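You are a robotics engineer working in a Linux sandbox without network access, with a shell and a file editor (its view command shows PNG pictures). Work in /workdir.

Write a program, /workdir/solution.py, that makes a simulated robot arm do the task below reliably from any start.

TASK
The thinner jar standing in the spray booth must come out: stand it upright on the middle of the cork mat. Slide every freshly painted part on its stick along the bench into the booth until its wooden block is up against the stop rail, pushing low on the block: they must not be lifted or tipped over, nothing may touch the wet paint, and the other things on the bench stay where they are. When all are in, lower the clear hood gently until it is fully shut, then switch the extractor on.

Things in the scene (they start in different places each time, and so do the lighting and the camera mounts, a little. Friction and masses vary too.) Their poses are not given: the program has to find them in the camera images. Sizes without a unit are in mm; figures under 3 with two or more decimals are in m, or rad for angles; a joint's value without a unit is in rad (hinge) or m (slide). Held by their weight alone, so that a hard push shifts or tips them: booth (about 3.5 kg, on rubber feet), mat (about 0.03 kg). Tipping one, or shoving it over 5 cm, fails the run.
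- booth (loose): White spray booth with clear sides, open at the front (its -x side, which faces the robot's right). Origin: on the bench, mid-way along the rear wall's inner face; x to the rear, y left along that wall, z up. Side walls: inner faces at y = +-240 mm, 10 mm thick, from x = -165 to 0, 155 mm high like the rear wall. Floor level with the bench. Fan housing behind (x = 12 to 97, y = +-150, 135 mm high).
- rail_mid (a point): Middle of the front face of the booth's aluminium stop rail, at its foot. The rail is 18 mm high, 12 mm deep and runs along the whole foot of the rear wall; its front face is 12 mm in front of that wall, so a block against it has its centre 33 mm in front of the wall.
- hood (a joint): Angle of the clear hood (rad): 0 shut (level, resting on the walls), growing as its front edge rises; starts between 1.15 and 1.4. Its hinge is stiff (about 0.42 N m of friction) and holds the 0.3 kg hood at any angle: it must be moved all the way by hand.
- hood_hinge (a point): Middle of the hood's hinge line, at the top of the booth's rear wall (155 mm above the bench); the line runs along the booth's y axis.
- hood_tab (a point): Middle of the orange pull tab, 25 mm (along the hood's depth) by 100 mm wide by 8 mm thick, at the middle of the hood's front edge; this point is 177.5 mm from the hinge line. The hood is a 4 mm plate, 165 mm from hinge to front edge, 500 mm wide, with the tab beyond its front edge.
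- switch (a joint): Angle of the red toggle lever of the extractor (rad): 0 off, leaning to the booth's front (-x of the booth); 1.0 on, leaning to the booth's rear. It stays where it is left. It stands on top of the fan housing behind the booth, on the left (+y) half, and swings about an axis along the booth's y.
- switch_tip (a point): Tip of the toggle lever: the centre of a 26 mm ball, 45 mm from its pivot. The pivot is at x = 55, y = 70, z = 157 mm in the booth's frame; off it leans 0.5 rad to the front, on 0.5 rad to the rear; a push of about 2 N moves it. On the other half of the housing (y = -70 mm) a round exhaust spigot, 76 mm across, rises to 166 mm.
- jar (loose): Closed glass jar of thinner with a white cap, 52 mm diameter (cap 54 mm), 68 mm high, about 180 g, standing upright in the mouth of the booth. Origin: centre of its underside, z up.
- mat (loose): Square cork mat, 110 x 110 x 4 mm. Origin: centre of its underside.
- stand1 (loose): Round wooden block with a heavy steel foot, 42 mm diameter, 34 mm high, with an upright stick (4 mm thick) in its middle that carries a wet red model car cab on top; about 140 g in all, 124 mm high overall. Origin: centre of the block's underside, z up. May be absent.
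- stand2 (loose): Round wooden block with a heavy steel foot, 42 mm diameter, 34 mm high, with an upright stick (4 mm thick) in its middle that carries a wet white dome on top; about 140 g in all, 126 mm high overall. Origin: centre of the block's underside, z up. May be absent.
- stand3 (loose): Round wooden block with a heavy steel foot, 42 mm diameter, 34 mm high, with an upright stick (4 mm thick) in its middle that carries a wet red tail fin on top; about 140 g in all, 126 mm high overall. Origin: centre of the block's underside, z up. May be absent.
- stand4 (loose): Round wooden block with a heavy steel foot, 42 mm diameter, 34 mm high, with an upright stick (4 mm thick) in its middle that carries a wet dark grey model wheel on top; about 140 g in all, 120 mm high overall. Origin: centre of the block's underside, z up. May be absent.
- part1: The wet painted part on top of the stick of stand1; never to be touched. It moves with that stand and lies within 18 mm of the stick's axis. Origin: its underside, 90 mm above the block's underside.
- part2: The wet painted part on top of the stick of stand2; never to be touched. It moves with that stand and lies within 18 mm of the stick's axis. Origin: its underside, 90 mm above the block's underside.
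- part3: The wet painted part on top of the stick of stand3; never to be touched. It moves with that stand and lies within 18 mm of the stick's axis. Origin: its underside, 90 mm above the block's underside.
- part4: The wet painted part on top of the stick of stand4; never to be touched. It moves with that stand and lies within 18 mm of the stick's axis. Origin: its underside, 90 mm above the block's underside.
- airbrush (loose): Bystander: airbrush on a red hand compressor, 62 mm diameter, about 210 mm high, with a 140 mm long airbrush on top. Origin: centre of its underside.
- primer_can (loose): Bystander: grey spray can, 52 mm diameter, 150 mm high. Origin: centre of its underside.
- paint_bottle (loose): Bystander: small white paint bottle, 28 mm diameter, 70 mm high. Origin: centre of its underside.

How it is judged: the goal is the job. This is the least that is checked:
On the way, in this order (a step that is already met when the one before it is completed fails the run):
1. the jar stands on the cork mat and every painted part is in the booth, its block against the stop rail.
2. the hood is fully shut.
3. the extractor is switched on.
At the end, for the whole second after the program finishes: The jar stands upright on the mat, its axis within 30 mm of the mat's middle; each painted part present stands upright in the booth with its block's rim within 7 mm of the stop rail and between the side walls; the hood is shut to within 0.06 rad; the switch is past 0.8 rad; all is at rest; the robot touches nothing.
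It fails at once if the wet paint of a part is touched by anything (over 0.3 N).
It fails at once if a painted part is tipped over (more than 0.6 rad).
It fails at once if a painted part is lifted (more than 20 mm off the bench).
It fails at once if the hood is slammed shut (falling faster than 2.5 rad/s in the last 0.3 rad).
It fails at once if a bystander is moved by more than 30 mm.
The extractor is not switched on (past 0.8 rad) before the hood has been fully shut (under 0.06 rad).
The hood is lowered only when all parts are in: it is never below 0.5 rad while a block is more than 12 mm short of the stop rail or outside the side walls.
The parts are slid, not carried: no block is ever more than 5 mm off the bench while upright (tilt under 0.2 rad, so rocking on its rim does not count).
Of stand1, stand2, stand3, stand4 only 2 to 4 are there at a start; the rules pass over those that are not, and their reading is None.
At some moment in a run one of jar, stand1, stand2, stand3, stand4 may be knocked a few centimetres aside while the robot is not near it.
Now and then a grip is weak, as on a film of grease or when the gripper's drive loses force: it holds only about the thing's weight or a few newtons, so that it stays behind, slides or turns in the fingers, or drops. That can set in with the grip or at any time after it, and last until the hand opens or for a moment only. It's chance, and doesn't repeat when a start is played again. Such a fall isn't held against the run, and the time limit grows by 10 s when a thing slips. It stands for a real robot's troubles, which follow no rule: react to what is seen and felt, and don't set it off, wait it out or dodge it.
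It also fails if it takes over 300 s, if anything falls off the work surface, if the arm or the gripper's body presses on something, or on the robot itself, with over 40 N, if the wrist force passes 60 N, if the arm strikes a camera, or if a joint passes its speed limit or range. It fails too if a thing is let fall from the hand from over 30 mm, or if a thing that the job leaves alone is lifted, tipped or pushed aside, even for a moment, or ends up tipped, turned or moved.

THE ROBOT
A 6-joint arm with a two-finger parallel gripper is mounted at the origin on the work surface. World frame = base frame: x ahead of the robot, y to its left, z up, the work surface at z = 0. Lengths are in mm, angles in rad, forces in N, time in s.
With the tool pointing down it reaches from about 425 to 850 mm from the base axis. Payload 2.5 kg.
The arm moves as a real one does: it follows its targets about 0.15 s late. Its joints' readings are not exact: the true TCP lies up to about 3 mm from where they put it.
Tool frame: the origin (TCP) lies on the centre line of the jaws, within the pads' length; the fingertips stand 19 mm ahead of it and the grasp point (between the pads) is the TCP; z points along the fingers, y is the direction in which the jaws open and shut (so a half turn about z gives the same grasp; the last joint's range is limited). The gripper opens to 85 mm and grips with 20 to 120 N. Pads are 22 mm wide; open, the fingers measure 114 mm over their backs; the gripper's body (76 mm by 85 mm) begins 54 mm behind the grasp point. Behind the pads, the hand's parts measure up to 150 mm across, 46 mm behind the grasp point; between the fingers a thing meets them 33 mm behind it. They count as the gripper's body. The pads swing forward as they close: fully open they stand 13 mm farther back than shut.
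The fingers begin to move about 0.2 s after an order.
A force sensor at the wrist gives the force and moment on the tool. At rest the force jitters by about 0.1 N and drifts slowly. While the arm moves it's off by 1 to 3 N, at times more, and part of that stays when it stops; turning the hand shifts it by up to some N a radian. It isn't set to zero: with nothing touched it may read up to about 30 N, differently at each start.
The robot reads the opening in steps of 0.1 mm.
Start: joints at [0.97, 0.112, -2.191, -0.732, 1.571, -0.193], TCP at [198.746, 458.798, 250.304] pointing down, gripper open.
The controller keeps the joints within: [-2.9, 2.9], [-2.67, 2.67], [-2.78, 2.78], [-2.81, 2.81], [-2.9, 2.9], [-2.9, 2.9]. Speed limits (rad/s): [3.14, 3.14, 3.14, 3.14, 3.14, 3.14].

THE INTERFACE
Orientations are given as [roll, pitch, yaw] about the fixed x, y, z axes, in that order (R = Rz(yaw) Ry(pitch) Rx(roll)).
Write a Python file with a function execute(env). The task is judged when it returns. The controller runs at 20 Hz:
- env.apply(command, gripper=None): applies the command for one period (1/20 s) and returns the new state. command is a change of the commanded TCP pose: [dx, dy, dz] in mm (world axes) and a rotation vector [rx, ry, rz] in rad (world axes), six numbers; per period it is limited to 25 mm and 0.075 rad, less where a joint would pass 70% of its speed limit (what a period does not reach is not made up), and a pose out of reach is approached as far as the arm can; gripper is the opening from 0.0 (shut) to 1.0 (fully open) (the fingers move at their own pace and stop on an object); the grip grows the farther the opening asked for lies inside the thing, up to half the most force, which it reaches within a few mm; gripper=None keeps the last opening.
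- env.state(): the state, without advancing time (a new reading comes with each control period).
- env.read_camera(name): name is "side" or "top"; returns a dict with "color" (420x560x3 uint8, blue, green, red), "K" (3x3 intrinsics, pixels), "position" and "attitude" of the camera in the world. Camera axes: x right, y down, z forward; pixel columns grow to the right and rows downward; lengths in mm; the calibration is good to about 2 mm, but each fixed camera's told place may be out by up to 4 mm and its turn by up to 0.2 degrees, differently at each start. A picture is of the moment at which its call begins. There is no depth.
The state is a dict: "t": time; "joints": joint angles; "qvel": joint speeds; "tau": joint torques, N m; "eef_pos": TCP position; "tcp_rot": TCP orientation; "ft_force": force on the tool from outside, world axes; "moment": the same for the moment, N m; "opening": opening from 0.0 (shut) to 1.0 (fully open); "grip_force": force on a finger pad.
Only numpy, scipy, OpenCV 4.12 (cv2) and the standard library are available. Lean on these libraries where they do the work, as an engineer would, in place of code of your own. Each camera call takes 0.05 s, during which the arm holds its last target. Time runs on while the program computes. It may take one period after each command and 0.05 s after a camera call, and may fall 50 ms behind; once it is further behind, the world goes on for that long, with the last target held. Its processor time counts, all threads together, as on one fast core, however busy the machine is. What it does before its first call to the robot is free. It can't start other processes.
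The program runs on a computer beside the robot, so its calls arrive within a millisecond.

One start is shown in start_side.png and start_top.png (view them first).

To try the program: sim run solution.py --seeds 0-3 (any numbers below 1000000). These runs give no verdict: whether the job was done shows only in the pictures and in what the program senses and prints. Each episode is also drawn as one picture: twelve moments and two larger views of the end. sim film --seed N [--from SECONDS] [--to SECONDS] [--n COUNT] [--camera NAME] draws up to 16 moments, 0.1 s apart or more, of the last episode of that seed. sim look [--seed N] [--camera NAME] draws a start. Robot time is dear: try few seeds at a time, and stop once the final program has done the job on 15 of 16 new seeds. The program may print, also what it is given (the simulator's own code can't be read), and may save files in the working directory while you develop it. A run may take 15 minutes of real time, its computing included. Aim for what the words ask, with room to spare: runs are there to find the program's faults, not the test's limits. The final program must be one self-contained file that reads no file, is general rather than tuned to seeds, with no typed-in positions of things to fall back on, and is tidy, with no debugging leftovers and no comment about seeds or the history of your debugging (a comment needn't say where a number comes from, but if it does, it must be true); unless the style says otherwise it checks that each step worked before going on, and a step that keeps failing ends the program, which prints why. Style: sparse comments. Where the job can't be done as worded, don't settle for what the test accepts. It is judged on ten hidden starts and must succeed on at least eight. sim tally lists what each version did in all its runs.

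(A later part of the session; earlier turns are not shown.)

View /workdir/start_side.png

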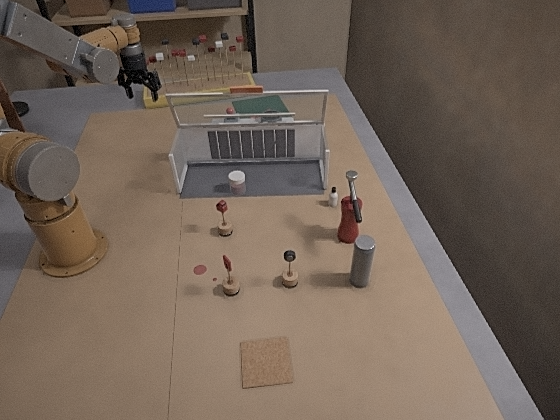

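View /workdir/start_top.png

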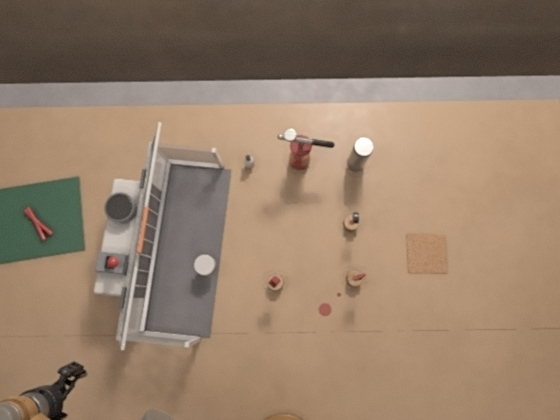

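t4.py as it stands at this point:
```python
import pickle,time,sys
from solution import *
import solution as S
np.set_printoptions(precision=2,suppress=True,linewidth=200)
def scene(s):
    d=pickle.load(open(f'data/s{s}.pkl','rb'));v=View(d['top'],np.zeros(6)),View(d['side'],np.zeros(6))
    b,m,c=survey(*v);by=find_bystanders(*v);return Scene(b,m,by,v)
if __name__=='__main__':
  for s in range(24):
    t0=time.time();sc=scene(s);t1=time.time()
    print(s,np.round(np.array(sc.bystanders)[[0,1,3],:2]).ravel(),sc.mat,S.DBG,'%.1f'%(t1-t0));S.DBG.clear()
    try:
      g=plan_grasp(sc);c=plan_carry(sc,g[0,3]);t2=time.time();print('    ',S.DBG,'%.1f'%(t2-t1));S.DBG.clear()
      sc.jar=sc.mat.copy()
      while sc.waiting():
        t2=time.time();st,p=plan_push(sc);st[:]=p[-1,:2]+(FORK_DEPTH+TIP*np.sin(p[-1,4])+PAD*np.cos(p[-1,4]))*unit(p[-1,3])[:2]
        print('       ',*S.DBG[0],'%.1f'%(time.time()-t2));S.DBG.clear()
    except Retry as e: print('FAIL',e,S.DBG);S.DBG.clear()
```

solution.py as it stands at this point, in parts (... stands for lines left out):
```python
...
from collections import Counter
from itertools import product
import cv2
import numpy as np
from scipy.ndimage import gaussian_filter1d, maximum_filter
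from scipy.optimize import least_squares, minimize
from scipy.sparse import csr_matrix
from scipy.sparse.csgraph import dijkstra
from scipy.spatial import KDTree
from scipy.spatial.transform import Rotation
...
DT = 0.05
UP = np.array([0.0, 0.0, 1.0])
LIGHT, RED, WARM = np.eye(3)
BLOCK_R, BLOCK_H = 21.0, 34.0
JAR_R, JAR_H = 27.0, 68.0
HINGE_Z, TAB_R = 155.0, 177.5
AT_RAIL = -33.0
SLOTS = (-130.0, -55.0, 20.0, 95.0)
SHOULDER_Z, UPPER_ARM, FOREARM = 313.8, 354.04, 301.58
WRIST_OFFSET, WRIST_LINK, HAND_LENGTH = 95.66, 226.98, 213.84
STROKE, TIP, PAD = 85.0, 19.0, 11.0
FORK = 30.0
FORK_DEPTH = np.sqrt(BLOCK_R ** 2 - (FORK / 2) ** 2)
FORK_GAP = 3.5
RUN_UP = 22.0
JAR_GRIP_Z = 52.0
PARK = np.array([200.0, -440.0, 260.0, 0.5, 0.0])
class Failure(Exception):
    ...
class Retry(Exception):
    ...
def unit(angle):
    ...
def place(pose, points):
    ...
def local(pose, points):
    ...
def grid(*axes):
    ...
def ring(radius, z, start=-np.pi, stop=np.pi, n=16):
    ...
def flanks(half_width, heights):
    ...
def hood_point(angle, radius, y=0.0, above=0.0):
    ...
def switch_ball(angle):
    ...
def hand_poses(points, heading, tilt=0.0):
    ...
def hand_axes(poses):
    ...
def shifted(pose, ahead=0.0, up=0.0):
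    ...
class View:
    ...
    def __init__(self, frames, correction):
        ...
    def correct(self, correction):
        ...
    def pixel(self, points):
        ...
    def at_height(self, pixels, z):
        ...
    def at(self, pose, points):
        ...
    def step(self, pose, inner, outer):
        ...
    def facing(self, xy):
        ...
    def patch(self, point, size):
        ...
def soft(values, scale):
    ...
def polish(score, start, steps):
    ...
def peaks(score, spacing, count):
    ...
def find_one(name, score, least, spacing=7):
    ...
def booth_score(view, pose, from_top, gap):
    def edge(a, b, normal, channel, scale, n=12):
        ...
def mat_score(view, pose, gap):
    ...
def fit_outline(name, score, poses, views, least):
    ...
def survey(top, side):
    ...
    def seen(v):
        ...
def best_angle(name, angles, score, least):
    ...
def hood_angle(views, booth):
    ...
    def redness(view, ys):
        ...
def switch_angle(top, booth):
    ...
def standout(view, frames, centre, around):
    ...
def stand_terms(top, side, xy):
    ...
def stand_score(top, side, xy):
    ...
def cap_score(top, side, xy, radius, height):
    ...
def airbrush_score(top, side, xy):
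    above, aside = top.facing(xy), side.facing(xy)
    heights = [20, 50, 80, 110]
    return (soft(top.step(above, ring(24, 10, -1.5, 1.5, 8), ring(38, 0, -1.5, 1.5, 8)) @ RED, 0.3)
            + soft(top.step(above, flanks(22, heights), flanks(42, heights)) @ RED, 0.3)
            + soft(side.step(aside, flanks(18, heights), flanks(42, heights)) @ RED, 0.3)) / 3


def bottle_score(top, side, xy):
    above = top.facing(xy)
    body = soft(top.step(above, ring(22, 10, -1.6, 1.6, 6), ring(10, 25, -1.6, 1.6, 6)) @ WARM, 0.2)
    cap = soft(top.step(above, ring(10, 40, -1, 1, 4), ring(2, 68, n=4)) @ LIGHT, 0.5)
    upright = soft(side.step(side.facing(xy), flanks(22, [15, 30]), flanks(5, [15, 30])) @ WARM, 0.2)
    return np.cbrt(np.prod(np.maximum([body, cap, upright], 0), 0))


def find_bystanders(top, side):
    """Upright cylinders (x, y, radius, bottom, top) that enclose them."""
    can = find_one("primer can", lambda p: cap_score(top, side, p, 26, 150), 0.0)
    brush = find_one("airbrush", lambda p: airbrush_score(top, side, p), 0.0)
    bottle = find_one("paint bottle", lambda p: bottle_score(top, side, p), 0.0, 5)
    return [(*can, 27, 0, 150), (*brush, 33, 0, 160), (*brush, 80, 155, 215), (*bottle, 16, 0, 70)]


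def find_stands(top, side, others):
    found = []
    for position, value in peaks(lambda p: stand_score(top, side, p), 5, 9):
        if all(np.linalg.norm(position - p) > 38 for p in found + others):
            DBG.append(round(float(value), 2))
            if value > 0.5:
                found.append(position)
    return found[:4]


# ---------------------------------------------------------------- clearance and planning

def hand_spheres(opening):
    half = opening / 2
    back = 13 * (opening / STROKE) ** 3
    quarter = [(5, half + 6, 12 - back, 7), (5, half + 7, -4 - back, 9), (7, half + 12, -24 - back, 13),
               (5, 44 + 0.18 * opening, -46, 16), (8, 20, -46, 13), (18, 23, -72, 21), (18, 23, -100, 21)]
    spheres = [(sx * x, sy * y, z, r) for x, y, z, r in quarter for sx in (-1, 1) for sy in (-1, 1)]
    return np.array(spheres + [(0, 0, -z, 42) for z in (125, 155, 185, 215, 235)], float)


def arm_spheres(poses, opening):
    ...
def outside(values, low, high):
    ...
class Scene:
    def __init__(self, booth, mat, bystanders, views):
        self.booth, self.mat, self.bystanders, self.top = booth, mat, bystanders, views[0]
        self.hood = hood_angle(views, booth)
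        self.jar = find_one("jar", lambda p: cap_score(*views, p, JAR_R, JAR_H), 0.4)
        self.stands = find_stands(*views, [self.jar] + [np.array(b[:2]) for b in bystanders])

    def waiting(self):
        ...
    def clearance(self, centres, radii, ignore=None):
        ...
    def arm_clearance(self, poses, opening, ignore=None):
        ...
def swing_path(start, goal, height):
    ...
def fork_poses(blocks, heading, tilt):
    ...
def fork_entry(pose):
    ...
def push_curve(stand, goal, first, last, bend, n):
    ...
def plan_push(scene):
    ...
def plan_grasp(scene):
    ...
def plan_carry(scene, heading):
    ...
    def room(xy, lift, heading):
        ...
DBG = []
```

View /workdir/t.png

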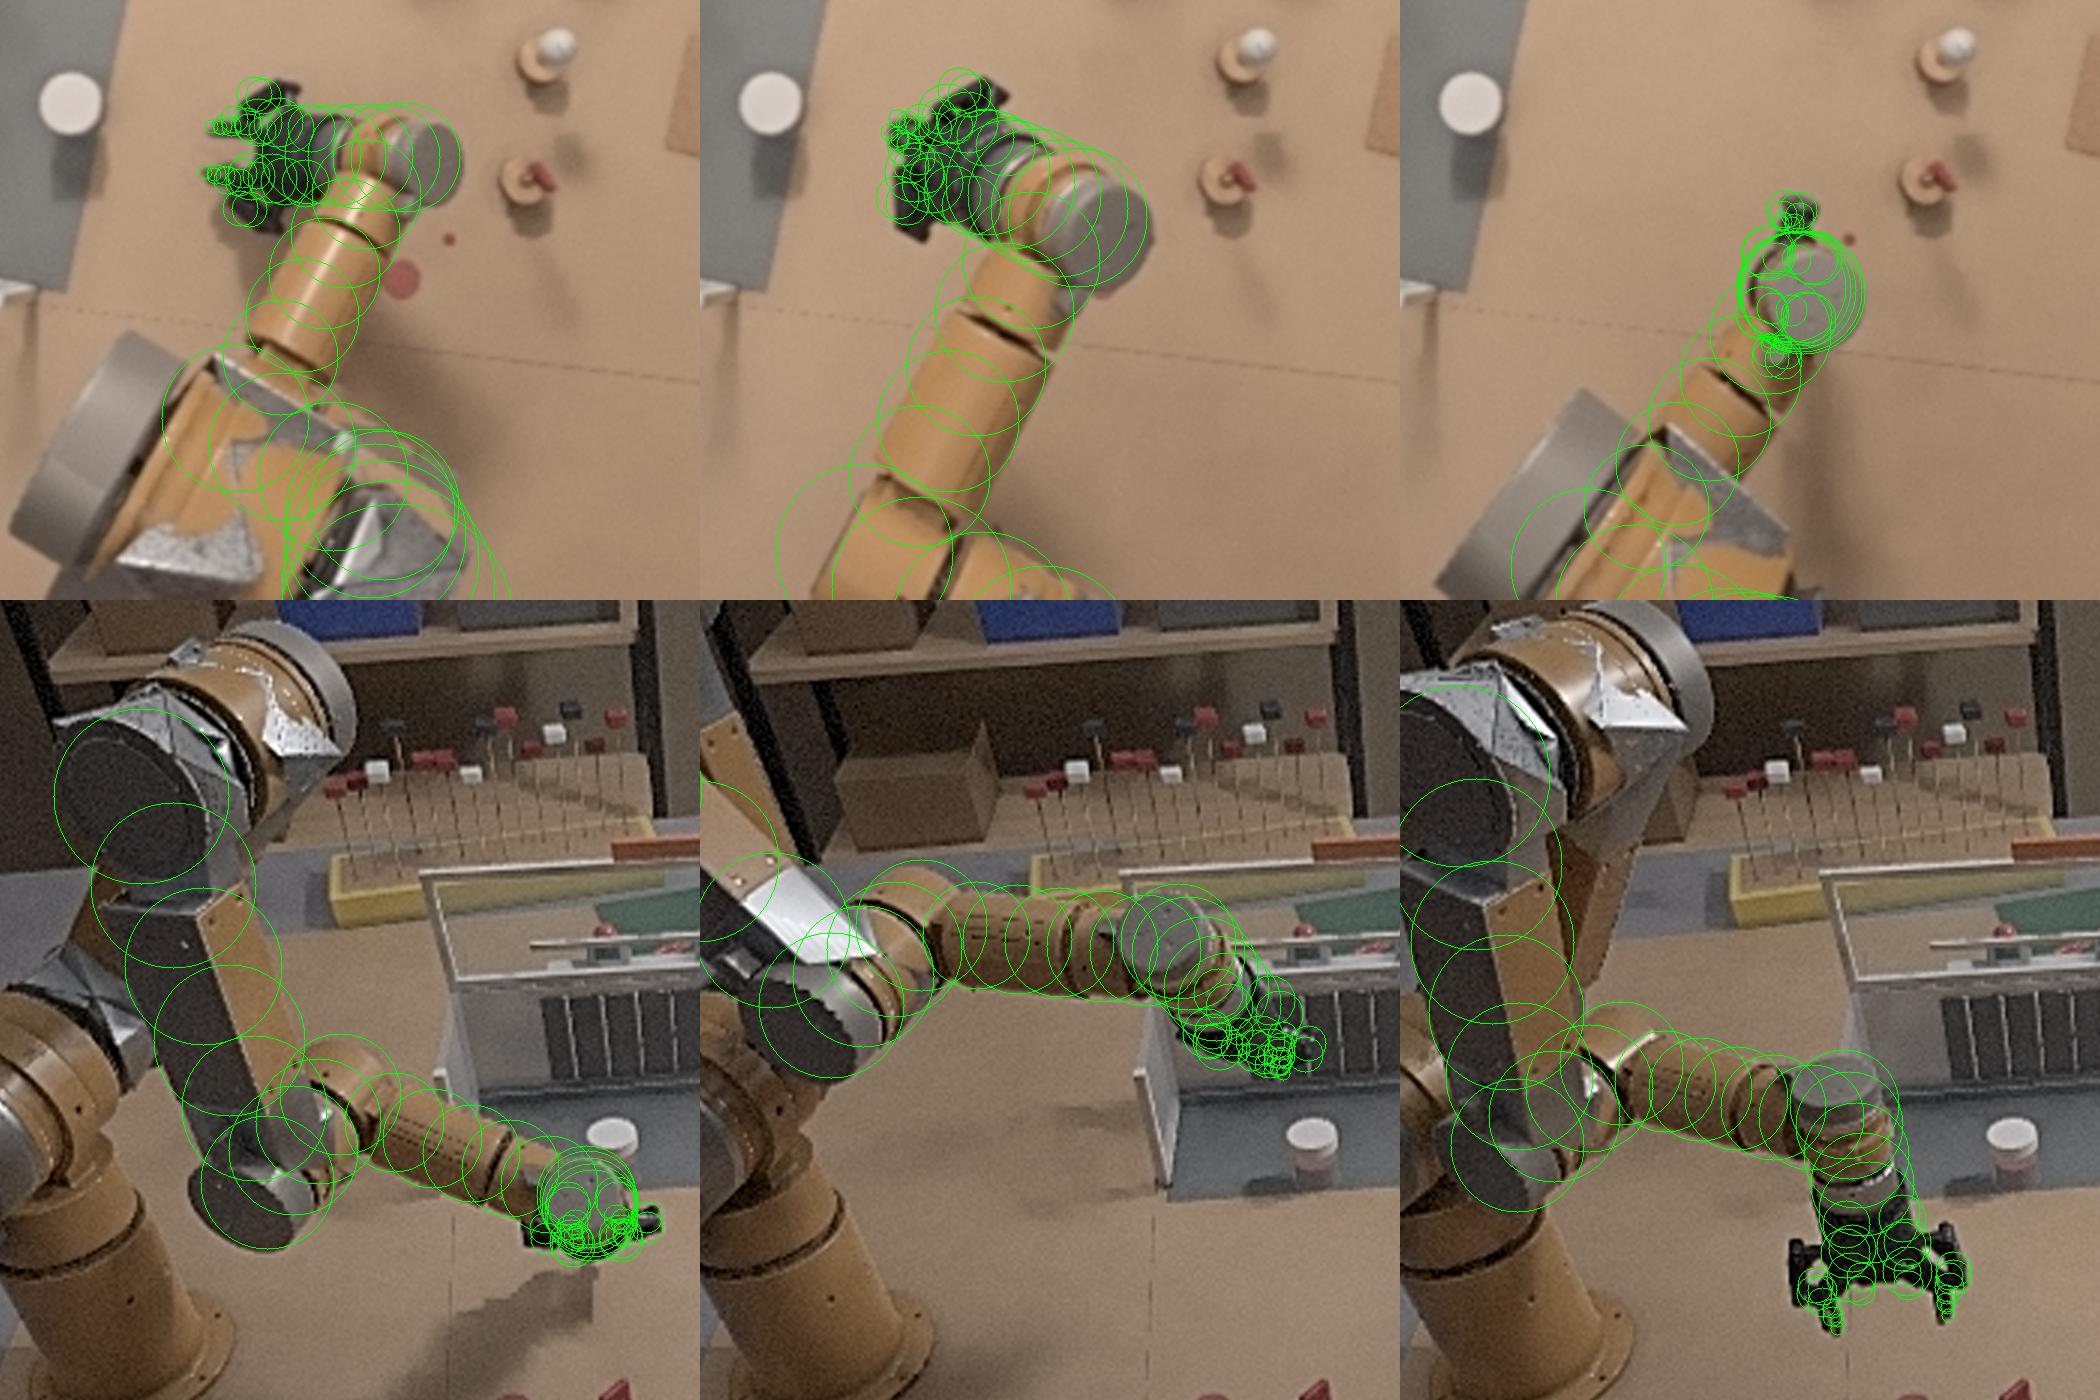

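```bash
cd /workdir; python3 - <<'E'
s=open('solution.py').read()
s=s.replace("(5, 44 + 0.18 * opening, -46, 16), (8, 20, -46, 13), (18, 23, -72, 21), (18, 23, -100, 21)]",
"(5, 44 + 0.18 * opening, -46, 16), (5, 58, -72, 14), (8, 20, -46, 13), (18, 23, -72, 21), (18, 23, -100, 21)]")
a=s.index("def bottle_score");b=s.index("# ---------------------------------------------------------------- clearance")
s=s[:a]+'''def bottle_score(top, xy):
    above = top.facing(xy)
    body = ring(10, 25, -1.6, 1.6, 8)
    pale = soft(top.step(above, ring(24, 10, -2.2, 2.2, 8), body) @ WARM, 0.2)
    capped = soft(top.step(above, body, ring(2, 68, n=8)) @ LIGHT, 0.5)
    return np.maximum(pale, 0) * np.maximum(capped, 0) * (top.at(above, body) @ RED < 0.16).mean(-1)


def find_bystanders(top, side, booth):
    """Upright cylinders (x, y, radius, bottom, top) that enclose them."""
    can = find_one("primer can", lambda p: cap_score(top, side, p, 26, 150), 0.25)
    brush = find_one("airbrush", lambda p: airbrush_score(top, side, p), 0.3)
    bottle = find_one("paint bottle", lambda p: bottle_score(top, p) * (local(booth, p)[0] < -200)
                      * (np.linalg.norm(p - brush, axis=-1) > 60), 0.15, 4)
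    return [(*can, 27, 0, 150), (*brush, 33, 0, 160), (*brush, 80, 155, 215), (*bottle, 16, 0, 70)]


def find_stands(top, side, others):
    found = []
    for position, value in peaks(lambda p: stand_score(top, side, p), 5, 9):
        if all(np.linalg.norm(position - p) > 38 for p in found + others):
            DBG.append(round(float(value), 2))
            if value > 0.43:
                found.append(position)
    return found[:4]


'''+s[b:]
s=s.replace("\nDBG = []\n","")
s+='''

# ---------------------------------------------------------------- motion

class Arm:
    def __init__(self, env):
        self.env = env
        self.state = env.state()
        self.opening = STROKE
        self.resync()

    def measured(self):
        axes = Rotation.from_euler("xyz", self.state["tcp_rot"]).as_matrix()
        heading = np.arctan2(axes[0, 1], -axes[1, 1])
        return np.r_[self.state["eef_pos"], heading, np.arctan2(axes[:, 2] @ unit(heading), -axes[2, 2])]

    def resync(self):
        """At rest in free air the arm stands where it was told to."""
        self.pose = self.measured()
        self.turn = Rotation.from_euler("xyz", self.state["tcp_rot"])

    def send(self, pose):
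        turn = Rotation.from_matrix(hand_axes(pose))
        command = np.r_[pose[:3] - self.pose[:3], (turn * self.turn.inv()).as_rotvec()]
        self.state = self.env.apply(command, self.opening / STROKE)
        self.pose, self.turn = pose, turn
        LOG.append((self.state, pose))

    def hold(self, seconds):
        """Stay put; returns the mean force over the last fifth of a second."""
        forces = []
        for _ in range(round(seconds / DT)):
            self.send(self.pose)
            forces.append(self.state["ft_force"])
        return np.mean(forces[-4:], 0)

    def gap(self):
        return self.state["opening"] * STROKE

    def follow(self, path, speed, check=None, limit=15.0):
        """Go along path from rest to rest, calling check every period."""
        path = np.vstack([self.pose, path])
        along = np.r_[0, np.cumsum(np.linalg.norm(np.diff(path, axis=0) * [1, 1, 1, 300, 300], axis=1) + 1e-9)]
        ramp = np.hanning(10)
        count = int(np.ceil(along[-1] / (speed * DT)))
        zero, over = self.state["ft_force"], 0
        for s in np.cumsum(np.convolve(np.full(count, along[-1] / count), ramp / ramp.sum())):
            self.send(np.array([np.interp(s, along, column) for column in path.T]))
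            over = over + 1 if np.linalg.norm(self.state["ft_force"] - zero) > limit else 0
            if over > 1:
                self.send(self.measured())
                raise Retry("the hand ran into something")
            if check:
                check()

    def feel(self, direction, distance, force, speed=7.0):
        """Creep along direction until force resists; returns the pose of the touch, or None."""
        zero = self.hold(0.4)
        step = np.r_[direction * speed * DT, 0, 0]
        for _ in range(int(distance / (speed * DT))):
            self.send(self.pose + step)
            if (zero - self.state["ft_force"]) @ direction > force:
                touch = np.r_[self.state["eef_pos"], self.pose[3:]]
                self.send(touch - 2 * step)
                return touch
        return None


class Watch:
    """Notices from above when a thing is knocked away from where it was last seen."""

    PATCH, SEARCH = 17, 57

    def __init__(self, job, things):
        self.job, self.due = job, 0.0
        points = [np.r_[thing, 60] for thing in things]
        self.templates = [(point, job.scene.top.patch(point, self.PATCH)) for point in points]

    def __call__(self):
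        if self.job.arm.state["t"] >= self.due:
            self.now()

    def now(self):
        arm = self.job.arm
        self.due = arm.state["t"] + 0.6
        view = self.job.view("top", 1)
        centres, radii, _ = arm_spheres(arm.measured(), arm.opening)
        for point, template in self.templates:
            sight = (view.position - point) / np.linalg.norm(view.position - point)
            if (np.linalg.norm(np.cross(centres - point, sight), axis=1) - radii).min() < 24:
                continue
            match = cv2.matchTemplate(view.patch(point, self.SEARCH), template, cv2.TM_CCOEFF_NORMED)
            mid = len(match) // 2
            in_place = match[mid - 1:mid + 2, mid - 1:mid + 2].max()
            WLOG.append((arm.state["t"], *point[:2], in_place, match.max()))
            if in_place < 0.5 or match.max() > in_place + 0.15:
                raise Retry("something has been knocked aside")


# ---------------------------------------------------------------- the job

class Job:
    def __init__(self, env):
        self.env, self.arm = env, Arm(env)
        self.corrections = dict(top=np.zeros(6), side=np.zeros(6))
        self.scene = None
        self.way_out = []
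        self.count = 0

    def view(self, name, frames):
        frames = [self.env.read_camera(name) for _ in range(frames)]
        SAVE(self.arm.state, name, frames)
        return View(frames, self.corrections[name])

    def views(self):
        return self.view("top", 2), self.view("side", 4)

    def start(self):
        arm = self.arm
        arm.follow(swing_path(arm.pose, PARK, 430), 380)
        arm.hold(0.6)
        arm.resync()
        views = self.views()
        self.booth, self.mat, corrections = survey(*views)
        self.corrections = dict(zip(("top", "side"), corrections))
        self.bystanders = find_bystanders(*views, self.booth)

    def look(self):
        scene = Scene(self.booth, self.mat, self.bystanders, self.views())
        print("look", round(self.arm.state["t"], 1), "hood %.3f" % scene.hood, "jar", np.round(scene.jar - self.mat, 1), [np.round(local(self.booth, s), 1).tolist() for s in scene.stands], DBG); DBG.clear()
        self.count = max(self.count, len(scene.stands))
        if scene.hood > 0.9 and len(scene.stands) < max(self.count, 2):
            raise Retry("a stand is not in sight")
        self.scene = scene

    def watch(self, ignore=None):
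        return Watch(self, [t for t in self.scene.stands + [self.scene.jar] if t is not ignore])

    def travel(self, goal, opening, check=None):
        arm = self.arm
        paths = [swing_path(arm.pose, goal, height) for height in (200, 250, 320, 430)]
        gaps = [min(self.scene.arm_clearance(path[4:-4], max(opening, arm.opening)).min(), 40) for path in paths]
        DBG.append(("travel", np.round(gaps)))
        arm.opening = opening
        arm.follow(paths[np.argmax(gaps)], 380, check)

    def park(self):
        """Leave by the way out that the last step laid down, and get out of the cameras' way."""
        if len(self.way_out):
            way_out, self.way_out = self.way_out, []
            self.arm.hold(0.1)
            self.arm.follow(way_out(self.arm.pose), 200, limit=40)
        if np.linalg.norm(self.arm.pose - PARK) > 3:
            self.travel(PARK, self.arm.opening)
            self.arm.hold(0.4)
            self.arm.resync()

    def move_jar(self):
        arm, scene = self.arm, self.scene
        approach = plan_grasp(scene)
        route = plan_carry(scene, approach[0, 3])
        everything, stands = self.watch(), self.watch(scene.jar)
        self.travel(approach[0], STROKE, everything)
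        aside = approach[0, :3] - approach[-1, :3]
        self.way_out = lambda pose: [shifted(pose, up=45), pose + np.r_[aside, 0, 0]]
        arm.follow(approach, 130, everything, 8)
        empty = arm.hold(0.6)[2]

        def holding():
            if abs(arm.gap() - 2 * JAR_R) > 5 or arm.state["grip_force"] < 8:
                raise Retry("the jar is not firmly in the hand")

        def weigh():
            weight = empty - arm.hold(0.7)[2]
            print("weight %.2f gap %.1f grip %.1f" % (weight, arm.gap(), arm.state["grip_force"]))
            holding()
            if weight < 0.8:
                raise Retry("the jar has slipped in the fingers")

        try:
            arm.opening = 2 * JAR_R - 12
            arm.hold(1.0)
            holding()
            arm.follow(route[:1], 100, holding)
            weigh()
            self.way_out = lambda pose: [shifted(pose, up=150)]
            short_of_mat = np.linalg.norm(route[:, :2] - scene.mat, axis=1) > 115
            if short_of_mat.any():
                arm.follow(route[short_of_mat], 130, lambda: (holding(), stands()), 8)
                weigh()
            arm.follow(route[~short_of_mat], 100, holding, 8)
        finally:
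            self.release_jar()

    def release_jar(self):
        arm = self.arm
        if arm.gap() > 2 * JAR_R - 5:
            arm.hold(0.3)
            low = np.r_[arm.pose[:2], min(arm.pose[2], JAR_GRIP_Z + 26), arm.pose[3:]]
            arm.follow([low], 80, limit=8)
            touch = arm.feel(-UP, low[2] - JAR_GRIP_Z + 6, 3.5)
            print("set down", touch)
            arm.opening = 75.0
            arm.hold(0.8)

    def push_stand(self):
        arm = self.arm
        stand, path = plan_push(self.scene)
        entry = fork_entry(path[0])
        everything, others = self.watch(), self.watch(stand)
        self.travel(entry[0], FORK, everything)
        arm.hold(0.2)
        everything.now()
        self.way_out = lambda pose: [shifted(pose, -8, 3), shifted(pose, -58, 170)]
        arm.follow([shifted(entry[-1], up=3)], 130, everything, 8)
        touch = arm.feel(-UP, 14, 2.5)
        if touch is None:
            raise Retry("the fingertips did not find the bench")
        print("bench %.1f" % (touch[2] + FORK_GAP - path[0, 2]))
        path[:, 2] = touch[2] + FORK_GAP
        arm.follow([shifted(arm.pose, up=FORK_GAP)], 40)
        everything.now()

        self.way_out = lambda pose: [shifted(pose, -RUN_UP), shifted(pose, -RUN_UP - 50, 170)]
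        arm.follow([shifted(path[0], 8 if len(path) and (path[-1] - path[0])[:3] @ unit(path[0, 3]) > 40 else -11)], 30, limit=8)
        ahead = np.flatnonzero(np.linalg.norm((path - path[0])[:-1, :2], axis=1) > 10)
        arm.follow(np.vstack([path[ahead], shifted(path[-1], -11)]), 75, others, 8)
        touch = arm.feel(unit(path[-1, 3]), 24, 4.0)
        print("rail", None if touch is None else np.round((touch - path[-1])[:3] @ unit(path[-1, 3]), 1))
        if touch is None:
            raise Retry("the block did not meet the rail")

    def shut_hood(self):
        arm, booth = self.arm, self.booth

        def pressing(angle, above=4.0):
            """The front edges of the shut fingertips lie on the tab."""
            return hand_poses(place(booth, hood_point(angle, TAB_R + 1, above=above) + [PAD, 0, TIP]), booth[2])

        behind = pressing(self.scene.hood, 24.0)
        everything = self.watch()
        self.travel(shifted(behind, up=50), 0.0, everything if self.scene.hood > 0.9 else None)
        self.way_out = lambda pose: [shifted(pose, 10, 10), shifted(pose, 10, 60)]
        arm.follow([behind], 100, limit=8)
        if self.scene.hood > 0.9:
            everything.now()
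        arm.follow(pressing(np.linspace(max(self.scene.hood, 0.08), 0.08, 40)), 55, limit=12)
        touch = arm.feel(-UP, 28, 4.0)
        print("hood", None if touch is None else np.round(touch[2] - pressing(0.0)[2], 1))
        if touch is None:
            raise Retry("the hood did not come to rest on the walls")

    def switch_on(self, angle):
        arm, booth = self.arm, self.booth

        def pressing(angle, gap):
            """The fingertips stand gap in front of the ball and reach below its middle."""
            return hand_poses(place(booth, [switch_ball(angle)[0] - 13 - PAD - gap, 70, 187 + TIP]), booth[2])

        before = pressing(angle, 14)
        self.travel(shifted(before, up=70), 8.0)
        self.way_out = lambda pose: [shifted(pose, -8), shifted(pose, -8, 70)]
        arm.follow([before], 90, limit=8)
        arm.follow([pressing(1.0, 12)], 30, limit=10)
        touch = arm.feel(unit(booth[2]), 22, 5.0)
        print("switch", None if touch is None else np.round((touch - pressing(1.0, 0))[:3] @ unit(booth[2]), 1))

    def next_step(self):
        """The first thing left to do, as (name, action); None when all is done."""
        scene = self.scene
        if np.linalg.norm(scene.jar - self.mat) > 16:
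            return "moving the jar", self.move_jar
        if scene.hood > 0.9 and scene.waiting():
            return f"sliding in a part ({len(scene.waiting())} to go)", self.push_stand
        if scene.hood > 0.04:
            return "shutting the hood", self.shut_hood
        angle = switch_angle(scene.top, self.booth)
        print("switch angle %.2f" % angle)
        if angle < 0.85:
            return "switching on", lambda: self.switch_on(angle)
        return None

    def run(self):
        self.start()
        tries = Counter()
        while True:
            name = "looking"
            try:
                self.park()
                self.look()
                step = self.next_step()
                if step is None:
                    return
                name, action = step
                if tries[name] >= 4:
                    raise Failure(f"{name} keeps failing")
                tries[name] += 1
                action()
            except Retry as reason:
                print(f"{self.arm.state['t']:.0f} s, {name}: {reason}")
                tries["looking"] += name == "looking"
                if tries["looking"] > 4:
                    raise Failure(reason) from None


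def execute(env):
    try:
        Job(env).run()
        print("Done: jar on the mat, parts at the rail, hood shut, extractor on.")
    except (Failure, Retry) as reason:
        print(f"Stopped: {reason}")
    finally:
        DUMP()


DBG, LOG, WLOG, PICS = [], [], [], []
def SAVE(state, name, frames):
    PICS.append((state, name, frames))
def DUMP():
    import pickle
    n = "data/run_%d.pkl" % int(PICS[0][2][0]["position"][2] * 1000)
    pickle.dump((LOG, WLOG, PICS), open(n, "wb")); print(n, DBG)
    W = np.array(WLOG)
    if len(W): print("watch", len(W), "min", W[:, 3].min().round(2), "maxdiff", (W[:, 4] - W[:, 3]).max().round(2))
'''
s=s.replace("self.way_out = []\n        self.count","self.way_out = None\n        self.count").replace("if len(self.way_out):","if self.way_out:").replace("self.way_out, []","self.way_out, None")
open('solution.py','w').write(s)
E
sed -i 's/find_bystanders(\*v)/find_bystanders(*v,b)/' t4.py; OMP_NUM_THREADS=1 python3 t4.py | grep -E "^[0-9F]" | cut -c1-220
```

```text
Traceback (most recent call last):
  File "/workdir/t4.py", line 10, in <module>
    t0=time.time();sc=scene(s);t1=time.time()
                      ~~~~~^^^
  File "/workdir/t4.py", line 7, in scene
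    b,m,c=survey(*v);by=find_bystanders(*v,b);return Scene(b,m,by,v)
                        ~~~~~~~~~~~~~~~^^^^^^
  File "/workdir/solution.py", line 327, in find_bystanders
    bottle = find_one("paint bottle", lambda p: bottle_score(top, p) * (local(booth, p)[0] < -200)
  File "/workdir/solution.py", line 171, in find_one
    position, value = peaks(score, spacing, 3)[0]
                      ~~~~~^^^^^^^^^^^^^^^^^^^
  File "/workdir/solution.py", line 164, in peaks
    values = score(spots)
  File "/workdir/solution.py", line 327, in <lambda>
    bottle = find_one("paint bottle", lambda p: bottle_score(top, p) * (local(booth, p)[0] < -200)
                                                ~~~~~~~~~~~~^^^^^^^^
  File "/workdir/solution.py", line 318, in bottle_score
    pale = soft(top.step(above, ring(24, 10, -2.2, 2.2, 8), body) @ WARM, 0.2)
                ~~~~~~~~^^^^^^^^^^^^^^^^^^^^^^^^^^^^^^^^^^^^^^^^^
  File "/workdir/solution.py", line 138, in step
    return self.at(pose, inner) - self.at(pose, outer)
           ~~~~~~~^^^^^^^^^^^^^
  File "/workdir/solution.py", line 133, in at
    values = cv2.remap(self.image, uv.reshape(-1, len(points), 2), None, cv2.INTER_LINEAR,
cv2.error: OpenCV(4.12.0) /io/opencv/modules/imgproc/src/imgwarp.cpp:1713: error: (-215:Assertion failed) dst.cols < SHRT_MAX && dst.rows < SHRT_MAX && src.cols < SHRT_MAX && src.rows < SHRT_MAX in function 'remap'
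```

```bash
cd /workdir; sed -i 's/> 60), 0.15, 4)/> 60), 0.15, 5)/' solution.py; OMP_NUM_THREADS=1 python3 t4.py | grep -E "^[0-9F]" | cut -c1-220
```

```text
0 [ 778. -213.  797.  -93.  787.   73.] [ 549.2  -425.67] [('primer can', 0.59), ('airbrush', 0.66), ('paint bottle', 0.74), ('jar', 0.81), 1.16, 1.09, 0.74, 0.73, 0.29, 0.25, 0.24, 0.23, 0.21] 0.8
1 [ 781. -224.  783.  -58.  771.   82.] [ 508.39 -416.46] [('primer can', 0.48), ('airbrush', 0.73), ('paint bottle', 0.7), ('jar', 0.76), 1.1, 1.02, 0.87, 0.28, 0.24, 0.2, 0.19] 0.8
2 [ 779. -208.  800.  -59.  788.   87.] [ 480.05 -432.74] [('primer can', 0.66), ('airbrush', 0.74), ('paint bottle', 0.67), ('jar', 0.86), 1.19, 1.11, 0.8, 0.78, 0.26, 0.2] 0.8
3 [ 779. -220.  792.  -64.  434. -253.] [ 485.67 -421.31] [('primer can', 0.66), ('airbrush', 0.75), ('paint bottle', 0.44), ('jar', 0.76), 1.23, 1.18, 0.27, 0.21, 0.2, 0.19] 0.8
4 [ 780. -212.  796.  -43.  774.   79.] [ 483.46 -409.84] [('primer can', 0.57), ('airbrush', 0.73), ('paint bottle', 0.77), ('jar', 0.78), 1.04, 0.89, 0.74, 0.32, 0.22, 0.18, 0.18] 0.7
5 [ 774. -201.  791.  -73.  790.   68.] [ 475.45 -441.05] [('primer can', 0.6), ('airbrush', 0.73), ('paint bottle', 0.75), ('jar', 0.86), 1.05, 1.0, 0.71, 0.67, 0.27, 0.23, 0.22, 0.22] 0.8
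6 [ 778. -191.  795.  -77.  782.   62.] [ 504.87 -422.35] [('primer can', 0.66), ('airbrush', 0.63), ('paint bottle', 0.72), ('jar', 0.66), 0.97, 0.83, 0.73, 0.24, 0.21, 0.19] 0.8
7 [ 770. -217.  784. -101.  595. -251.] [ 549.21 -418.88] [('primer can', 0.69), ('airbrush', 0.64), ('paint bottle', 0.33), ('jar', 0.79), 1.15, 0.35, 0.29, 0.22, 0.16, 0.15] 0.8
8 [ 775. -216.  792.  -94.  775.   84.] [ 509.45 -439.72] [('primer can', 0.68), ('airbrush', 0.65), ('paint bottle', 0.69), ('jar', 0.65), 0.82, 0.75, 0.65, 0.26, 0.23, 0.21, 0.17, 0.16] 0.8
9 [ 771. -226.  798.  -73.  779.   65.] [ 564.66 -441.58] [('primer can', 0.57), ('airbrush', 0.71), ('paint bottle', 0.75), ('jar', 0.84), 0.91, 0.66, 0.64, 0.32, 0.19, 0.18] 0.8
10 [ 771. -228.  793.  -50.  789.   84.] [ 555.11 -428.92] [('primer can', 0.65), ('airbrush', 0.68), ('paint bottle', 0.73), ('jar', 0.79), 0.79, 0.7, 0.2, 0.19, 0.17] 0.8
11 [ 772. -206.  787.  -97.  776.   50.] [ 483.3  -414.49] [('primer can', 0.66), ('airbrush', 0.62), ('paint bottle', 0.73), ('jar', 0.79), 1.03, 0.97, 0.63, 0.25, 0.21, 0.19, 0.18] 0.8
12 [ 778. -232.  796.  -54.  786.   67.] [ 478.96 -412.44] [('primer can', 0.68), ('airbrush', 0.77), ('paint bottle', 0.76), ('jar', 0.76), 0.97, 0.91, 0.83, 0.62, 0.21, 0.21, 0.2, 0.2, 0.18] 0.8
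13 [ 774. -228.  793.  -68.  785.   81.] [ 470.65 -414.46] [('primer can', 0.7), ('airbrush', 0.7), ('paint bottle', 0.63), ('jar', 0.79), 0.94, 0.81, 0.79, 0.63, 0.21, 0.2, 0.19, 0.18] 0.7
14 [ 772. -200.  795.  -40.  789.   59.] [ 538.95 -426.1 ] [('primer can', 0.73), ('airbrush', 0.79), ('paint bottle', 0.51), ('jar', 0.77), 0.87, 0.81, 0.64, 0.62, 0.25, 0.21, 0.21] 0.7
15 [ 770. -222.  798.  -95.  780.   68.] [ 502.41 -427.38] [('primer can', 0.66), ('airbrush', 0.57), ('paint bottle', 0.46), ('jar', 0.74), 0.98, 0.71, 0.2, 0.2, 0.19, 0.18, 0.18, 0.15] 0.7
16 [ 785. -201.  797.  -66.  787.   58.] [ 553.85 -444.63] [('primer can', 0.42), ('airbrush', 0.72), ('paint bottle', 0.7), ('jar', 0.74), 1.07, 0.99, 0.86, 0.68, 0.24, 0.22, 0.19, 0.19] 0.7
17 [ 776. -210.  795.  -66.  782.   77.] [ 530.4  -419.43] [('primer can', 0.63), ('airbrush', 0.65), ('paint bottle', 0.71), ('jar', 0.79), 0.89, 0.73, 0.22, 0.18, 0.17] 0.8
18 [ 779. -197.  803.  -78.  792.   55.] [ 529.39 -425.58] [('primer can', 0.72), ('airbrush', 0.67), ('paint bottle', 0.77), ('jar', 0.72), 0.88, 0.84, 0.28, 0.26, 0.22, 0.22, 0.21, 0.21, 0.18] 0.8
19 [ 777. -199.  786.  -53.  777.   80.] [ 526.17 -433.06] [('primer can', 0.64), ('airbrush', 0.73), ('paint bottle', 0.62), ('jar', 0.81), 1.09, 0.79, 0.23, 0.21, 0.19, 0.17, 0.16, 0.15] 0.8
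20 [ 781. -204.  789.  -88.  781.   67.] [ 570.69 -425.09] [('primer can', 0.61), ('airbrush', 0.71), ('paint bottle', 0.76), ('jar', 0.77), 0.82, 0.67, 0.22, 0.21, 0.19, 0.17, 0.14] 0.8
Traceback (most recent call last):
  File "/workdir/t4.py", line 10, in <module>
    t0=time.time();sc=scene(s);t1=time.time()
                      ~~~~~^^^
  File "/workdir/t4.py", line 7, in scene
    b,m,c=survey(*v);by=find_bystanders(*v,b);return Scene(b,m,by,v)
                        ~~~~~~~~~~~~~~~^^^^^^
  File "/workdir/solution.py", line 327, in find_bystanders
    bottle = find_one("paint bottle", lambda p: bottle_score(top, p) * (local(booth, p)[0] < -200)
  File "/workdir/solution.py", line 174, in find_one
    raise Retry(f"no upright {name} is in sight")
solution.Retry: no upright paint bottle is in sight
```

```bash
cd /workdir; cat > t6.py <<'E'
from t4 import *
rows=[]
for s in (0,3,7,21,22,14,2):
    d=pickle.load(open(f'data/s{s}.pkl','rb'));r=[]
    for c in('top','side'):
        v=View(d[c],np.zeros(6));im=np.mean([x['color'] for x in d[c]],0).astype(np.float32)
        r.append(cv2.resize(cv2.getRectSubPix(im,(50,50),tuple(v.pixel(np.array([780,70,30.])))),(280,280),interpolation=cv2.INTER_CUBIC))
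    rows.append(np.vstack(r))
cv2.imwrite('t.png',np.clip(np.hstack(rows),0,255).astype(np.uint8))
E
python3 t6.py
```

View /workdir/t.png

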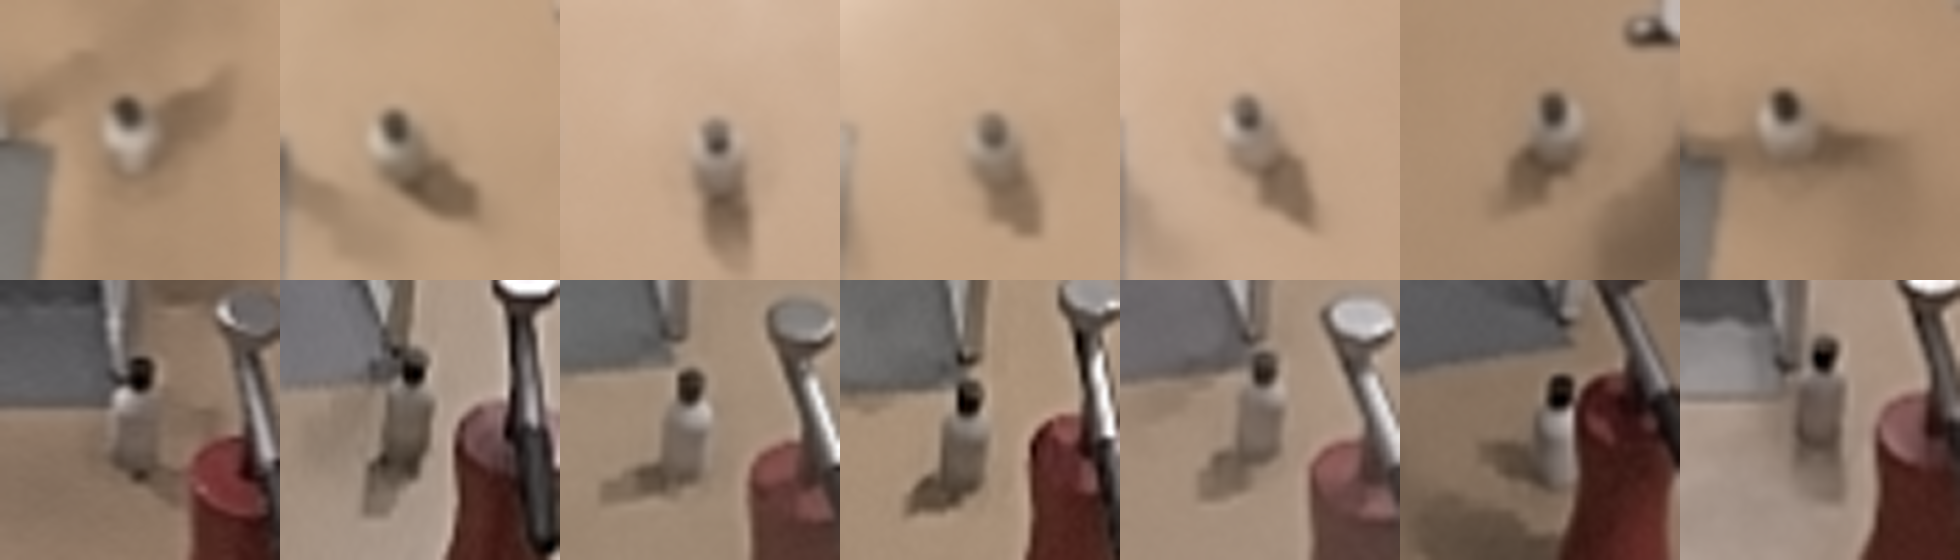

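```bash
cd /workdir; python3 - <<'E'
s=open('solution.py').read()
a=s.index("def bottle_score");b=s.index("def find_stands")
s=s[:a]+'''def bottle_score(top, side, xy):
    """A small dark cap above a pale shoulder."""
    above, aside = top.facing(xy), side.facing(xy)
    around = np.sort(top.step(above, ring(13, 58, n=8), ring(2, 66, n=8)) @ LIGHT, -1)[..., :4]
    below = side.step(aside, ring(12, 44, -0.8, 0.8, 4), ring(6, 62, -0.8, 0.8, 4)) @ LIGHT
    pale = top.step(above, ring(25, 10, -2.2, 2.2, 8), ring(10, 48, -1.6, 1.6, 8)) @ WARM
    return np.prod(np.maximum([soft(around, 0.3), soft(below, 0.5), soft(pale, 0.1)], 0), 0)


def find_bystanders(top, side):
    """Upright cylinders (x, y, radius, bottom, top) that enclose them."""
    can = find_one("primer can", lambda p: cap_score(top, side, p, 26, 150), 0.25)
    brush = find_one("airbrush", lambda p: airbrush_score(top, side, p), 0.3)
    known = [can, brush] + find_stands(top, side, [can, brush])
    bottles = [(*p, 16, 0, 70) for p, value in peaks(lambda p: bottle_score(top, side, p), 5, 3)
               if value > 0.25 and min(np.linalg.norm(p - k) for k in known) > 60]
    DBG.append([(np.round(p).tolist(), round(float(v), 2)) for p, v in peaks(lambda p: bottle_score(top, side, p), 5, 2)])
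    return [(*can, 27, 0, 150), (*brush, 33, 0, 160), (*brush, 80, 155, 215)] + bottles[:1]


'''+s[b:]
s=s.replace("find_bystanders(*views, self.booth)","find_bystanders(*views)")
s=s.replace("[np.array(b[:2]) for b in bystanders])","[np.array(b[:2]) for b in bystanders[:2]])")
open('solution.py','w').write(s)
E
sed -i 's/find_bystanders(\*v,b)/find_bystanders(*v)/' t4.py; OMP_NUM_THREADS=1 python3 t4.py | grep -E "^[0-9F]" | grep -oE "FAIL.*|\[\(\[.*\)\]"; sed -i '/DBG.append(\[(np.round(p)/d' solution.py; sim run solution.py --seeds 0
```

```text
[([784.0, 72.0], 0.96), ([845.0, -105.0], 0.08)]
[([769.0, 82.0], 0.95), ([832.0, -6.0], 0.22)]
[([785.0, 87.0], 0.95), ([841.0, -103.0], 0.4)]
[([776.0, 81.0], 0.87), ([812.0, -105.0], 0.35)]
[([772.0, 78.0], 0.93), ([824.0, -85.0], 0.5)]
[([788.0, 66.0], 0.97), ([616.0, 17.0], 0.18)]
[([779.0, 62.0], 0.89), ([837.0, -91.0], 0.06)]
[([770.0, 58.0], 0.75), ([805.0, -105.0], 0.11)]
[([772.0, 83.0], 0.92), ([836.0, -109.0], 0.34)]
[([776.0, 64.0], 0.96), ([451.0, -235.0], 0.44)]
[([786.0, 82.0], 0.89), ([837.0, 1.0], 0.13)]
[([774.0, 49.0], 0.91), ([833.0, -111.0], 0.16)]
[([783.0, 65.0], 0.97), ([810.0, -111.0], 0.16)]
[([781.0, 79.0], 0.92), ([831.0, -110.0], 0.27)]
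[([785.0, 58.0], 0.94), ([844.0, -35.0], 0.37)]
[([776.0, 68.0], 0.85), ([808.0, -101.0], 0.09)]
[([783.0, 58.0], 0.91), ([435.0, -215.0], 0.24)]
[([780.0, 76.0], 0.94), ([843.0, -63.0], 0.38)]
[([789.0, 55.0], 0.95), ([451.0, -239.0], 0.58)]
[([774.0, 80.0], 0.82), ([835.0, -47.0], 0.42)]
[([778.0, 66.0], 0.91), ([838.0, -90.0], 0.68)]
[([772.0, 56.0], 0.68), ([829.0, -117.0], 0.18)]
[([783.0, 72.0], 0.71), ([842.0, -104.0], 0.24)]
[([779.0, 71.0], 0.91), ([824.0, -110.0], 0.11)]
seed 0: stopped at 5.35 s: the program stopped with an error, or used up its computing time (5.35 s)
  peaks (forces smoothed over 0.04 s; joint_speed as a share of its limit): {'wrist_N': 4.26, 'joint_speed': 0.43}
  printed:
    Traceback (most recent call last):
      File "/workdir/solution.py", line 848, in execute
        Job(env).run()
        ~~~~~~~~~~~~^^
      File "/workdir/solution.py", line 829, in run
        self.park()
        ~~~~~~~~~^^
      File "/workdir/solution.py", line 694, in park
        self.travel(PARK, self.arm.opening)
        ~~~~~~~~~~~^^^^^^^^^^^^^^^^^^^^^^^^
      File "/workdir/solution.py", line 682, in travel
        gaps = [min(self.scene.arm_clearance(path[4:-4], max(opening, arm.opening)).min(), 40) for path in paths]
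                    ^^^^^^^^^^^^^^^^^^^^^^^^
    AttributeError: 'NoneType' object has no attribute 'arm_clearance'
    data/run_1254634.pkl [('primer can', 0.61), ('airbrush', 0.66), 1.16, 1.1, 0.75, 0.75, 0.29, 0.24, 0.24, 0.22]
seed 0 drawn, picture: /workdir/pics/film_26_0.png
1 run
```

```bash
cd /workdir; sed -i 's/if np.linalg.norm(self.arm.pose - PARK) > 3:/if np.linalg.norm(self.arm.pose - PARK) > 20:/' solution.py; wc -l solution.py; grep -c "^def \|^class " solution.py; grep "^def " solution.py | sort | uniq -d; sim run solution.py --seeds 0
```

```text
864 solution.py
50
seed 0: stopped at 90.08 s: the program stopped with an error, or used up its computing time (90.08 s, 3.48 s of it while the program computed)
  peaks (forces smoothed over 0.04 s; joint_speed as a share of its limit): {'wrist_N': 10.16, 'joint_speed': 0.45}
  printed:
    Traceback (most recent call last):
      File "/workdir/solution.py", line 853, in execute
        DUMP()
        ~~~~^^
      File "/workdir/solution.py", line 862, in DUMP
        pickle.dump((LOG, WLOG, PICS), open(n, "wb")); print(n, DBG)
        ~~~~~~~~~~~^^^^^^^^^^^^^^^^^^^^^^^^^^^^^^^^^^
    OSError: [Errno 27] File too large
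    look 5.0 hood 1.209 jar [-78.9 605.1] [[-307.8, 111.6], [-574.9, 65.5], [-535.8, -90.3], [-289.6, -43.3]] [('primer can', 0.61), ('airbrush', 0.66), 1.16, 1.1, 0.75, 0.75, 0.29, 0.24, 0.24, 0.22, ('jar', 0.8), 1.16, 1.1, 0.74, 0.74, 0.27, 0.24, 0.24, 0.23]
    weight 1.92 gap 52.4 grip 62.8
    weight 1.83 gap 52.4 grip 62.8
    set down [ 549.19925385 -425.51397764   56.99742013    0.            0.        ]
    look 29.6 hood 1.208 jar [-3.1  0.6] [[-304.4, 112.6], [-575.3, 65.6], [-535.7, -90.4], [-289.6, -43.5]] [('grasp', 35.3, np.float64(0.0)), ('carry', 14, 21.7, 512), ('travel', array([35., 26., 25., 40.])), ('travel', array([40, 40, 40, 40])), ('jar', 0.83), 1.16, 1.11, 0.77, 0.73, 0.26, 0.24, 0.24, 0.22]
    bench -1.7
    rail 2.2
    look 50.8 hood 1.208 jar [-3.2  0.5] [[-304.5, 112.4], [-575.6, 65.7], [-39.5, 13.9], [-535.2, -89.9]] [('push', array([581.,  41.]), 32.1, 20, array([0.  , 0.25, 0.25, 0.72])), ('travel', array([40, 40, 40, 40])), ('travel', array([40, 40, 40, 40])), ('jar', 0.83), 1.16, 1.08, 0.82, 0.77, 0.28, 0.26, 0.24, 0.22]
    53 s, sliding in a part (4 to go): something has been knocked aside
    look 54.9 hood 1.209 jar [-3.1  0.5] [[-575.3, 65.6], [-306.5, 157.6], [-39.4, 13.6], [-535.9, -90.2]] [('push', array([552., 296.]), 23.1, 15, array([-0.9 ,  0.  ,  0.25,  0.72])), ('travel', array([40, 40, 40, 40])), ('travel', array([40, 40, 40, 40])), ('jar', 0.83), 1.1, 1.1, 0.79, 0.75, 0.27, 0.24, 0.24, 0.23]
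    bench -1.7
    rail 0.7
    look 72.3 hood 1.208 jar [-3.2  0.5] [[-306.5, 157.5], [-575.2, 65.6], [-39.2, 13.6], [-535.9, -90.4]] [('push', array([553., 296.]), 23.0, 16, array([-0.9 ,  0.  ,  0.25,  0.72])), ('travel', array([40, 40, 40, 40])), ('travel', array([40., 40., 40., 37.])), ('jar', 0.83), 1.11, 1.1, 0.81, 0.76, 0.3, 0.25, 0.23, 0.23]
    bench -1.7
    rail 0.7
    look 89.8 hood 1.208 jar [-3.2  0.4] [[-306.5, 157.6], [-575.3, 65.7], [-39.5, 16.5], [-536.0, -90.3]] [('push', array([553., 296.]), 22.8, 16, array([-0.9 ,  0.  ,  0.25,  0.72])), ('travel', array([40, 40, 40, 40])), ('travel', array([40., 40., 40., 37.])), ('jar', 0.83), 1.11, 1.1, 0.8, 0.76, 0.29, 0.25, 0.24, 0.22]
    Stopped: sliding in a part (4 to go) keeps failing
seed 0 drawn, picture: /workdir/pics/film_27_0.png
1 run
```

```bash
cd /workdir; rm data/run_*; sim film --seed 0 --from 44 --to 49 --n 12 --camera top; ulimit -f
```

View /workdir/pics/film_27_0.png

```text
picture: /workdir/pics/part_0_0.png
unlimited
```

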